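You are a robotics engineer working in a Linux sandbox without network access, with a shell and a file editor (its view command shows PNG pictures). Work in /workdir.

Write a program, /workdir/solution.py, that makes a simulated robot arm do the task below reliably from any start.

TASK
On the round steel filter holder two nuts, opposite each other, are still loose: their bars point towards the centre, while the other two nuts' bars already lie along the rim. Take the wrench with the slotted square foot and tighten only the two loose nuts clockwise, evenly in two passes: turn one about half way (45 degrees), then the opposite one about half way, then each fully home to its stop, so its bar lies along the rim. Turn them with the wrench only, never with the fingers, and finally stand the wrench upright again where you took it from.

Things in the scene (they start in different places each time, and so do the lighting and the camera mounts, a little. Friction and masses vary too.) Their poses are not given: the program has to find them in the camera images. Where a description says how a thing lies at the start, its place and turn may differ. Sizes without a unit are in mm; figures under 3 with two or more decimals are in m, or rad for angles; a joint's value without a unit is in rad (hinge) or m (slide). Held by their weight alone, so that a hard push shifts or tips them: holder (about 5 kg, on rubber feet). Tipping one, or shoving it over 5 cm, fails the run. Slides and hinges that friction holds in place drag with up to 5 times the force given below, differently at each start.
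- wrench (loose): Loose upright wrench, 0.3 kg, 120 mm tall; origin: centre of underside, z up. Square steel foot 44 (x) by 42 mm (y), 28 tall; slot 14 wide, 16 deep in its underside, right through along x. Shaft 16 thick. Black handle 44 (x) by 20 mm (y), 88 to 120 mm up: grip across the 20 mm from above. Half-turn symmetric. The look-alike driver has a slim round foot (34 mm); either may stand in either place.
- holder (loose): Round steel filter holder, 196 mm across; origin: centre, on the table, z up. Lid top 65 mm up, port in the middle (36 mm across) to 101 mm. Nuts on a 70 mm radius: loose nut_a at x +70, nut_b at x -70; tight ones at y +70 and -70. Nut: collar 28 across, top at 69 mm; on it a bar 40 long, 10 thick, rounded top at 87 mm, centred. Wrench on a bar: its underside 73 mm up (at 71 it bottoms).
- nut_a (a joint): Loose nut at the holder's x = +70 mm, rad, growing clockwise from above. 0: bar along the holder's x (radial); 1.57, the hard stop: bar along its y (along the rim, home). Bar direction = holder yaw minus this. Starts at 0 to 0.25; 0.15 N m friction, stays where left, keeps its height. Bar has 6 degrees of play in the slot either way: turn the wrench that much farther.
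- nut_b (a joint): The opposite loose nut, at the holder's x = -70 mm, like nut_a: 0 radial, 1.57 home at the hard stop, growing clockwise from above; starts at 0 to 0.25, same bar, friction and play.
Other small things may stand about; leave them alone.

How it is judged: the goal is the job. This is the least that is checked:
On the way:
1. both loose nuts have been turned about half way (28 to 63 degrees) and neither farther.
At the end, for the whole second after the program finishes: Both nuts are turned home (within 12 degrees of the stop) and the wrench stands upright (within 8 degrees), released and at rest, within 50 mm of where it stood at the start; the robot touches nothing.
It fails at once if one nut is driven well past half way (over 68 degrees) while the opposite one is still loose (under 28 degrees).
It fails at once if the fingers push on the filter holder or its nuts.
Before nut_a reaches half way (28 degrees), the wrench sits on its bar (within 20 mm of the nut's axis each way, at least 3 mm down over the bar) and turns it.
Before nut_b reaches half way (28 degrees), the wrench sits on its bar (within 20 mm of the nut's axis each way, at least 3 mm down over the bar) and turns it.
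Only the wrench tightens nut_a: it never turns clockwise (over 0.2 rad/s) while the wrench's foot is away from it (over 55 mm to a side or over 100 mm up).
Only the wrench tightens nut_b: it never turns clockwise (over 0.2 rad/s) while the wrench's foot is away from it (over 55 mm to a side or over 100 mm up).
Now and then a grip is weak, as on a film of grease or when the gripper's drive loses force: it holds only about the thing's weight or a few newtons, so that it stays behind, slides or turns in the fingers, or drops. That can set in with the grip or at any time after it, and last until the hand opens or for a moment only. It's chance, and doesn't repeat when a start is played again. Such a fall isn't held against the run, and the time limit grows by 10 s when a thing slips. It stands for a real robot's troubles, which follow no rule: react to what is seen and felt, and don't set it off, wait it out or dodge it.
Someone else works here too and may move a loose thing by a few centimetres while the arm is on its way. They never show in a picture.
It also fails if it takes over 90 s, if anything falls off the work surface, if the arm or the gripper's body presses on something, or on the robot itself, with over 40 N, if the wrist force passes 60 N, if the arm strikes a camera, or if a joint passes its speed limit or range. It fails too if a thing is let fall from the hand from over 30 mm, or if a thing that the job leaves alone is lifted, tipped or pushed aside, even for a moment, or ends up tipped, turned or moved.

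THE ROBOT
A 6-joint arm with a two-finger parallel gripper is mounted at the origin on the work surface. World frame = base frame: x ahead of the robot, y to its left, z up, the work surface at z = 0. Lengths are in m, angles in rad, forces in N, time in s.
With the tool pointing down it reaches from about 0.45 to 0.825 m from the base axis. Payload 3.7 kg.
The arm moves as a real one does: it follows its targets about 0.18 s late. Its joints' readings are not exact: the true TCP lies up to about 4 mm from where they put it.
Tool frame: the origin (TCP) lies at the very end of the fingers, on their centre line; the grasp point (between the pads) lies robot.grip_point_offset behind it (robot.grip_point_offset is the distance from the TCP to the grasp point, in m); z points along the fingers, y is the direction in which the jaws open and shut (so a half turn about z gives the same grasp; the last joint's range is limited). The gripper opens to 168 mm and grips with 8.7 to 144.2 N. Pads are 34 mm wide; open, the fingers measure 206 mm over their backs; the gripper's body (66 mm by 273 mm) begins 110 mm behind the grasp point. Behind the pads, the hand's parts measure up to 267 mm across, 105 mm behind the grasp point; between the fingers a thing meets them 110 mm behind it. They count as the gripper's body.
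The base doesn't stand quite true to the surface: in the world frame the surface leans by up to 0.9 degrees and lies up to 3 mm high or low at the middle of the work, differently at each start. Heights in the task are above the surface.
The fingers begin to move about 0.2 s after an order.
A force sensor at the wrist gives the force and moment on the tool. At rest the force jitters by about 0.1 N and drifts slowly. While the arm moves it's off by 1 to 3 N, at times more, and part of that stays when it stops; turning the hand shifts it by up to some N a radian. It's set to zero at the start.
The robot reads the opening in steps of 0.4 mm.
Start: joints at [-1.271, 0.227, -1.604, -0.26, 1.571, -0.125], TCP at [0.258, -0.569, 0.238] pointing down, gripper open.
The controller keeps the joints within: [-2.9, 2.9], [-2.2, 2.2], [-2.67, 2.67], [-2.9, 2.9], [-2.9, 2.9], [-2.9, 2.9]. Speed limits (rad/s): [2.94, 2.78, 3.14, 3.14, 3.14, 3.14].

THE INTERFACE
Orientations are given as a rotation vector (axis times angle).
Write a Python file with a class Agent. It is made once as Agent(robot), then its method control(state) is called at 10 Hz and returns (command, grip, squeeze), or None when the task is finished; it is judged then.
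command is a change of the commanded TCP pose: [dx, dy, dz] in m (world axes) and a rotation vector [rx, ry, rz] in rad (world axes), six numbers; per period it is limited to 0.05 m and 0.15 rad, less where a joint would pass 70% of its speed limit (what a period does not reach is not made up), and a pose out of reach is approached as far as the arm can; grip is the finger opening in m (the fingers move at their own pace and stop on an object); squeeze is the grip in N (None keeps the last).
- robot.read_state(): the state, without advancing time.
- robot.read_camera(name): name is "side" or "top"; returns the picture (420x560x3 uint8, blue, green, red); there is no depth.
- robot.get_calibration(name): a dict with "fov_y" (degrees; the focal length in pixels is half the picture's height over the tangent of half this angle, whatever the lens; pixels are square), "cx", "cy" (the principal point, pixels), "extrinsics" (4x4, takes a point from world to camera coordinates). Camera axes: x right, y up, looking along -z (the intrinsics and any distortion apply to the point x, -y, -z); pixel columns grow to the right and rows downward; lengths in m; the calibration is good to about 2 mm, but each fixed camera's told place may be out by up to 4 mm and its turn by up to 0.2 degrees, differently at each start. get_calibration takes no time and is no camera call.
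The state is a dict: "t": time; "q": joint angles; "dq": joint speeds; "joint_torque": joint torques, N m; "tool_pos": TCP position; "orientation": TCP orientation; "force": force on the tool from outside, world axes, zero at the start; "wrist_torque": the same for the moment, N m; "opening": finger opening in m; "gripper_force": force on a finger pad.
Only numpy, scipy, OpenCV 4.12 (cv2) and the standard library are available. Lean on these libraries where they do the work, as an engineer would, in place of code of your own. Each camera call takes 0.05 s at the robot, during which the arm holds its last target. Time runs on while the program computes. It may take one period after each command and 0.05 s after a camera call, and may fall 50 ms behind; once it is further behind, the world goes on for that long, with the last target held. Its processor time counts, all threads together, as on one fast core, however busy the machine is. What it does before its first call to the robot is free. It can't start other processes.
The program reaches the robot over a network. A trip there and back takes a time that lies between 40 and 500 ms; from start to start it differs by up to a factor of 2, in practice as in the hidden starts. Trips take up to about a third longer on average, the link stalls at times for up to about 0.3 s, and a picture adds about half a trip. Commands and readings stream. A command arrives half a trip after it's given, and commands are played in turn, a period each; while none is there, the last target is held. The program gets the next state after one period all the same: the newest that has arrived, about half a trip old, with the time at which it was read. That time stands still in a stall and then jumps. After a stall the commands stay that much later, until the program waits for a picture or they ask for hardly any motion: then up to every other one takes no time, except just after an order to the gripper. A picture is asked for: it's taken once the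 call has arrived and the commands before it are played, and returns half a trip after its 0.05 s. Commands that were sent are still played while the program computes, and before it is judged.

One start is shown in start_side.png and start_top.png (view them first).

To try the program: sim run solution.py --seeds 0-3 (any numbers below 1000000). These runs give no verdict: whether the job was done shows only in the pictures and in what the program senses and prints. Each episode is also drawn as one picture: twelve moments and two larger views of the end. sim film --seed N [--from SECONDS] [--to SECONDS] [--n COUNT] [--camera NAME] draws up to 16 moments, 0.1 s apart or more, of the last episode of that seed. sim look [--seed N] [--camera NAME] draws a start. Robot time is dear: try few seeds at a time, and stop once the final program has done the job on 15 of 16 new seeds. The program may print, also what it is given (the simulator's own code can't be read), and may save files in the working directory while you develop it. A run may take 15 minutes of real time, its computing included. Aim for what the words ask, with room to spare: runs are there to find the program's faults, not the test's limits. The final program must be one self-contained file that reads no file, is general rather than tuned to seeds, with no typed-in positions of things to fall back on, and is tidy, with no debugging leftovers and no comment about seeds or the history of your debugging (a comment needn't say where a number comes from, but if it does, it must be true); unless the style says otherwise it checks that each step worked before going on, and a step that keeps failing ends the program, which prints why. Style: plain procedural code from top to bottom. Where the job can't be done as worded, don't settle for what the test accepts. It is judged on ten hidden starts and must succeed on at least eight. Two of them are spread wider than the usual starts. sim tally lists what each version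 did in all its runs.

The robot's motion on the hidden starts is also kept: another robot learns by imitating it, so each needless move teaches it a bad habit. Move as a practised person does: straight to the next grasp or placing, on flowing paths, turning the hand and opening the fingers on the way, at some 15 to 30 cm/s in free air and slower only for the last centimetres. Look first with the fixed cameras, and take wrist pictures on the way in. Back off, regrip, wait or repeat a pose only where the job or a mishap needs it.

View /workdir/start_side.png

View /workdir/start_top.png

```bash
cd /workdir; ls -la; sim --help; sim run --help; sim look --help; sim film --help; nproc; python3 -V
```

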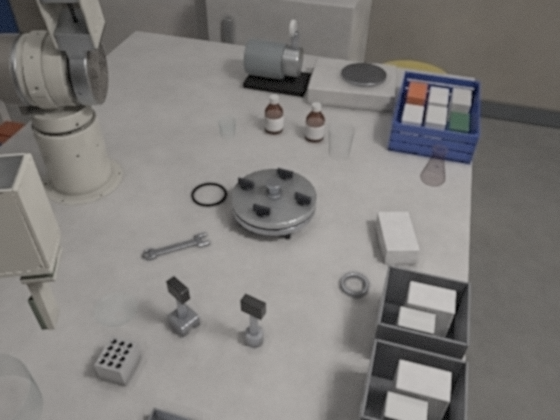

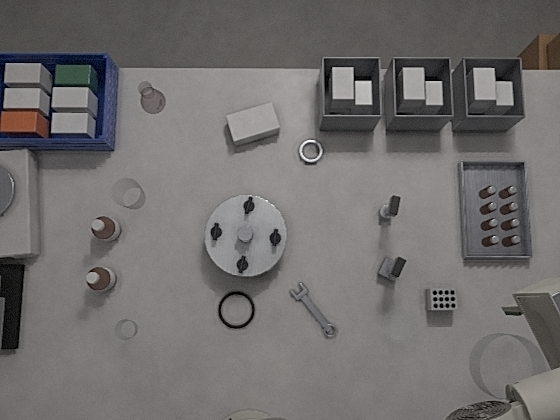

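```text
total 604
drwxr-xr-x  3 agent agent   4096 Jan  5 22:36 .
drwxr-xr-x 23 root  root    4096 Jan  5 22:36 ..
drwxr-xr-x  2 agent agent   4096 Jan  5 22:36 pics
-rw-r--r--  1 agent agent 281758 Jan  1  1970 start_side.png
-rw-r--r--  1 agent agent 320619 Jan  1  1970 start_top.png
usage: sim [-h] {run,look,film,tally} ...

positional arguments:
  {run,look,film,tally}

options:
  -h, --help            show this help message and exit
usage: sim run [-h] [--seeds SEEDS] [--film] program

positional arguments:
  program

options:
  -h, --help     show this help message and exit
  --seeds SEEDS
  --film
usage: sim look [-h] [--seed SEED] [--camera CAMERA]

options:
  -h, --help       show this help message and exit
  --seed SEED
  --camera CAMERA
usage: sim film [-h] [--seed SEED] [--from START] [--to STOP] [--n N]
                [--camera CAMERA]

options:
  -h, --help       show this help message and exit
  --seed SEED
  --from START
  --to STOP
  --n N
  --camera CAMERA
4
Python 3.13.15
```

```bash
cd /workdir; mkdir -p data; cat > probe.py <<'E'
import numpy as np, pickle, time, os
class Agent:
    def __init__(s, robot):
        s.r=robot
        print([a for a in dir(robot) if not a.startswith('_')], robot.grip_point_offset)
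    def control(s, st):
        d={'st':st}
        for n in('top','side'):
            d[n]=[]
            for k in range(3):
                d[n].append(s.r.read_camera(n)); print(s.r.read_state()['t'])
            d['c'+n]=s.r.get_calibration(n)
        print(st,d['ctop'],d['cside'])
        key='%.4f'%d['ctop']['extrinsics'][0][3]
        pickle.dump(d,open('data/p_%s.pkl'%key,'wb')); print(key)
        return None
E
time sim run probe.py --seeds 0-1; sim look --seed 2; ls pics data
```

```text
seed 0: ran (2.07 s)
  peaks (forces smoothed over 0.04 s; joint_speed as a share of its limit): {'wrist_N': 0.03, 'joint_speed': 0.0}
  printed:
    ['IKError', 'get_calibration', 'grip_point_offset', 'read_camera', 'read_state'] 0.0115
    0.1
    0.2333
    0.3583
    0.4833
    0.6167
    0.7167
    {'t': 0.0, 'q': array([-1.27110008,  0.22722693, -1.60495465, -0.25953016,  1.57080221,
           -0.12510616]), 'dq': array([ 7.81939949e-04, -3.96324855e-04, -1.40868808e-03, -1.13306248e-03,
           -1.26014266e-03,  6.79180808e-05]), 'joint_torque': array([-1.60630320e-01, -4.44873765e+01,  3.37351515e+01, -8.84685847e+00,
           -2.15043386e-02,  1.12332451e-02]), 'tool_pos': array([ 0.25745878, -0.56898355,  0.23758522]), 'orientation': array([-2.63881090e+00,  1.70257382e+00,  2.22550320e-03]), 'force': array([0., 0., 0.]), 'wrist_torque': array([-5.36676866e-05, -7.55121496e-04,  4.56780846e-04]), 'gripper_force': 0.0, 'opening': 0.167926} {'fov_y': 41.88126087165058, 'cx': 276.9539342119421, 'cy': 215.7022294313454, 'extrinsics': array([[-0.00587862, -0.99995959, -0.00680147, -0.06029285],
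           [ 0.98384815, -0.00700052,  0.17886816, -0.55933714],
           [-0.17890854, -0.00564012,  0.98384954, -1.2425038 ],
           [ 0.        ,  0.        ,  0.        ,  1.        ]])} {'fov_y': 43.556627752187715, 'cx': 275.12517948270084, 'cy': 210.0729630681331, 'extrinsics': array([[ 0.96830493,  0.24958159,  0.00972617, -0.5251751 ],
           [-0.17639345,  0.65574878,  0.73408371,  0.0866526 ],
           [ 0.17683585, -0.7125325 ,  0.67898933, -1.32704322],
           [ 0.        ,  0.        ,  0.        ,  1.        ]])}
    -0.0603
seed 1: ran (2.19 s)
  peaks (forces smoothed over 0.04 s; joint_speed as a share of its limit): {'wrist_N': 0.03, 'joint_speed': 0.0}
  printed:
    ['IKError', 'get_calibration', 'grip_point_offset', 'read_camera', 'read_state'] 0.0115
    0.1083
    0.275
    0.4333
    0.5667
    0.7
    0.85
    {'t': 0.0, 'q': array([-1.27110601,  0.22723251, -1.6049598 , -0.25953108,  1.57079676,
           -0.12509831]), 'dq': array([-0.00023017,  0.00016763, -0.00102071, -0.00039074,  0.00131882,
            0.00104969]), 'joint_torque': array([ 5.49841513e-01, -4.47217581e+01,  3.37031209e+01, -8.82259343e+00,
            5.87870734e-02,  2.61685464e-02]), 'tool_pos': array([ 0.25745313, -0.56898352,  0.23757917]), 'orientation': array([-2.63879736e+00,  1.70259084e+00,  2.24280169e-03]), 'force': array([0., 0., 0.]), 'wrist_torque': array([0.00875229, 0.00583452, 0.00329796]), 'gripper_force': 0.0, 'opening': 0.167926} {'fov_y': 41.88126087165058, 'cx': 276.9539342119421, 'cy': 215.7022294313454, 'extrinsics': array([[-0.02027635, -0.99979347, -0.00137292, -0.04106153],
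           [ 0.98469268, -0.02020783,  0.17312416, -0.55700464],
           [-0.17311615,  0.00215842,  0.98489905, -1.2682466 ],
           [ 0.        ,  0.        ,  0.        ,  1.        ]])} {'fov_y': 43.556627752187715, 'cx': 275.12517948270084, 'cy': 210.0729630681331, 'extrinsics': array([[ 0.97347115,  0.22647968, -0.03257105, -0.5275266 ],
           [-0.13389068,  0.67927078,  0.72157086,  0.0588714 ],
           [ 0.1855457 , -0.69806745,  0.69157402, -1.32959516],
           [ 0.        ,  0.        ,  0.        ,  1.        ]])}
    -0.0411
2 run
picture: /workdir/pics/look_1.png
data:
p_-0.0411.pkl
p_-0.0603.pkl

pics:
look_1.png

real	0m3.999s
user	0m0.025s
sys	0m0.004s
```

```bash
cd /workdir; sed -i 's/print(st,d.*$/pass/; s/; print(s.r.read_state()\[.t.\])//; s/print(\[a for.*$/pass/' probe.py; rm data/*; for s in $(seq 0 23); do sim run probe.py --seeds $s >/dev/null; mv data/p_*.pkl data/s$s.pkl; done
cat > v.py <<'E'
import pickle,cv2,numpy as np
for cam in('top','side'):
    ims=[pickle.load(open(f'data/s{s}.pkl','rb'))[cam][0] for s in range(12)]
    cv2.imwrite(f'pics/all_{cam}.png',np.vstack([np.hstack(ims[i:i+3]) for i in range(0,12,3)]))
E
python3 v.py
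```

View /workdir/pics/all_top.png

View /workdir/pics/all_side.png

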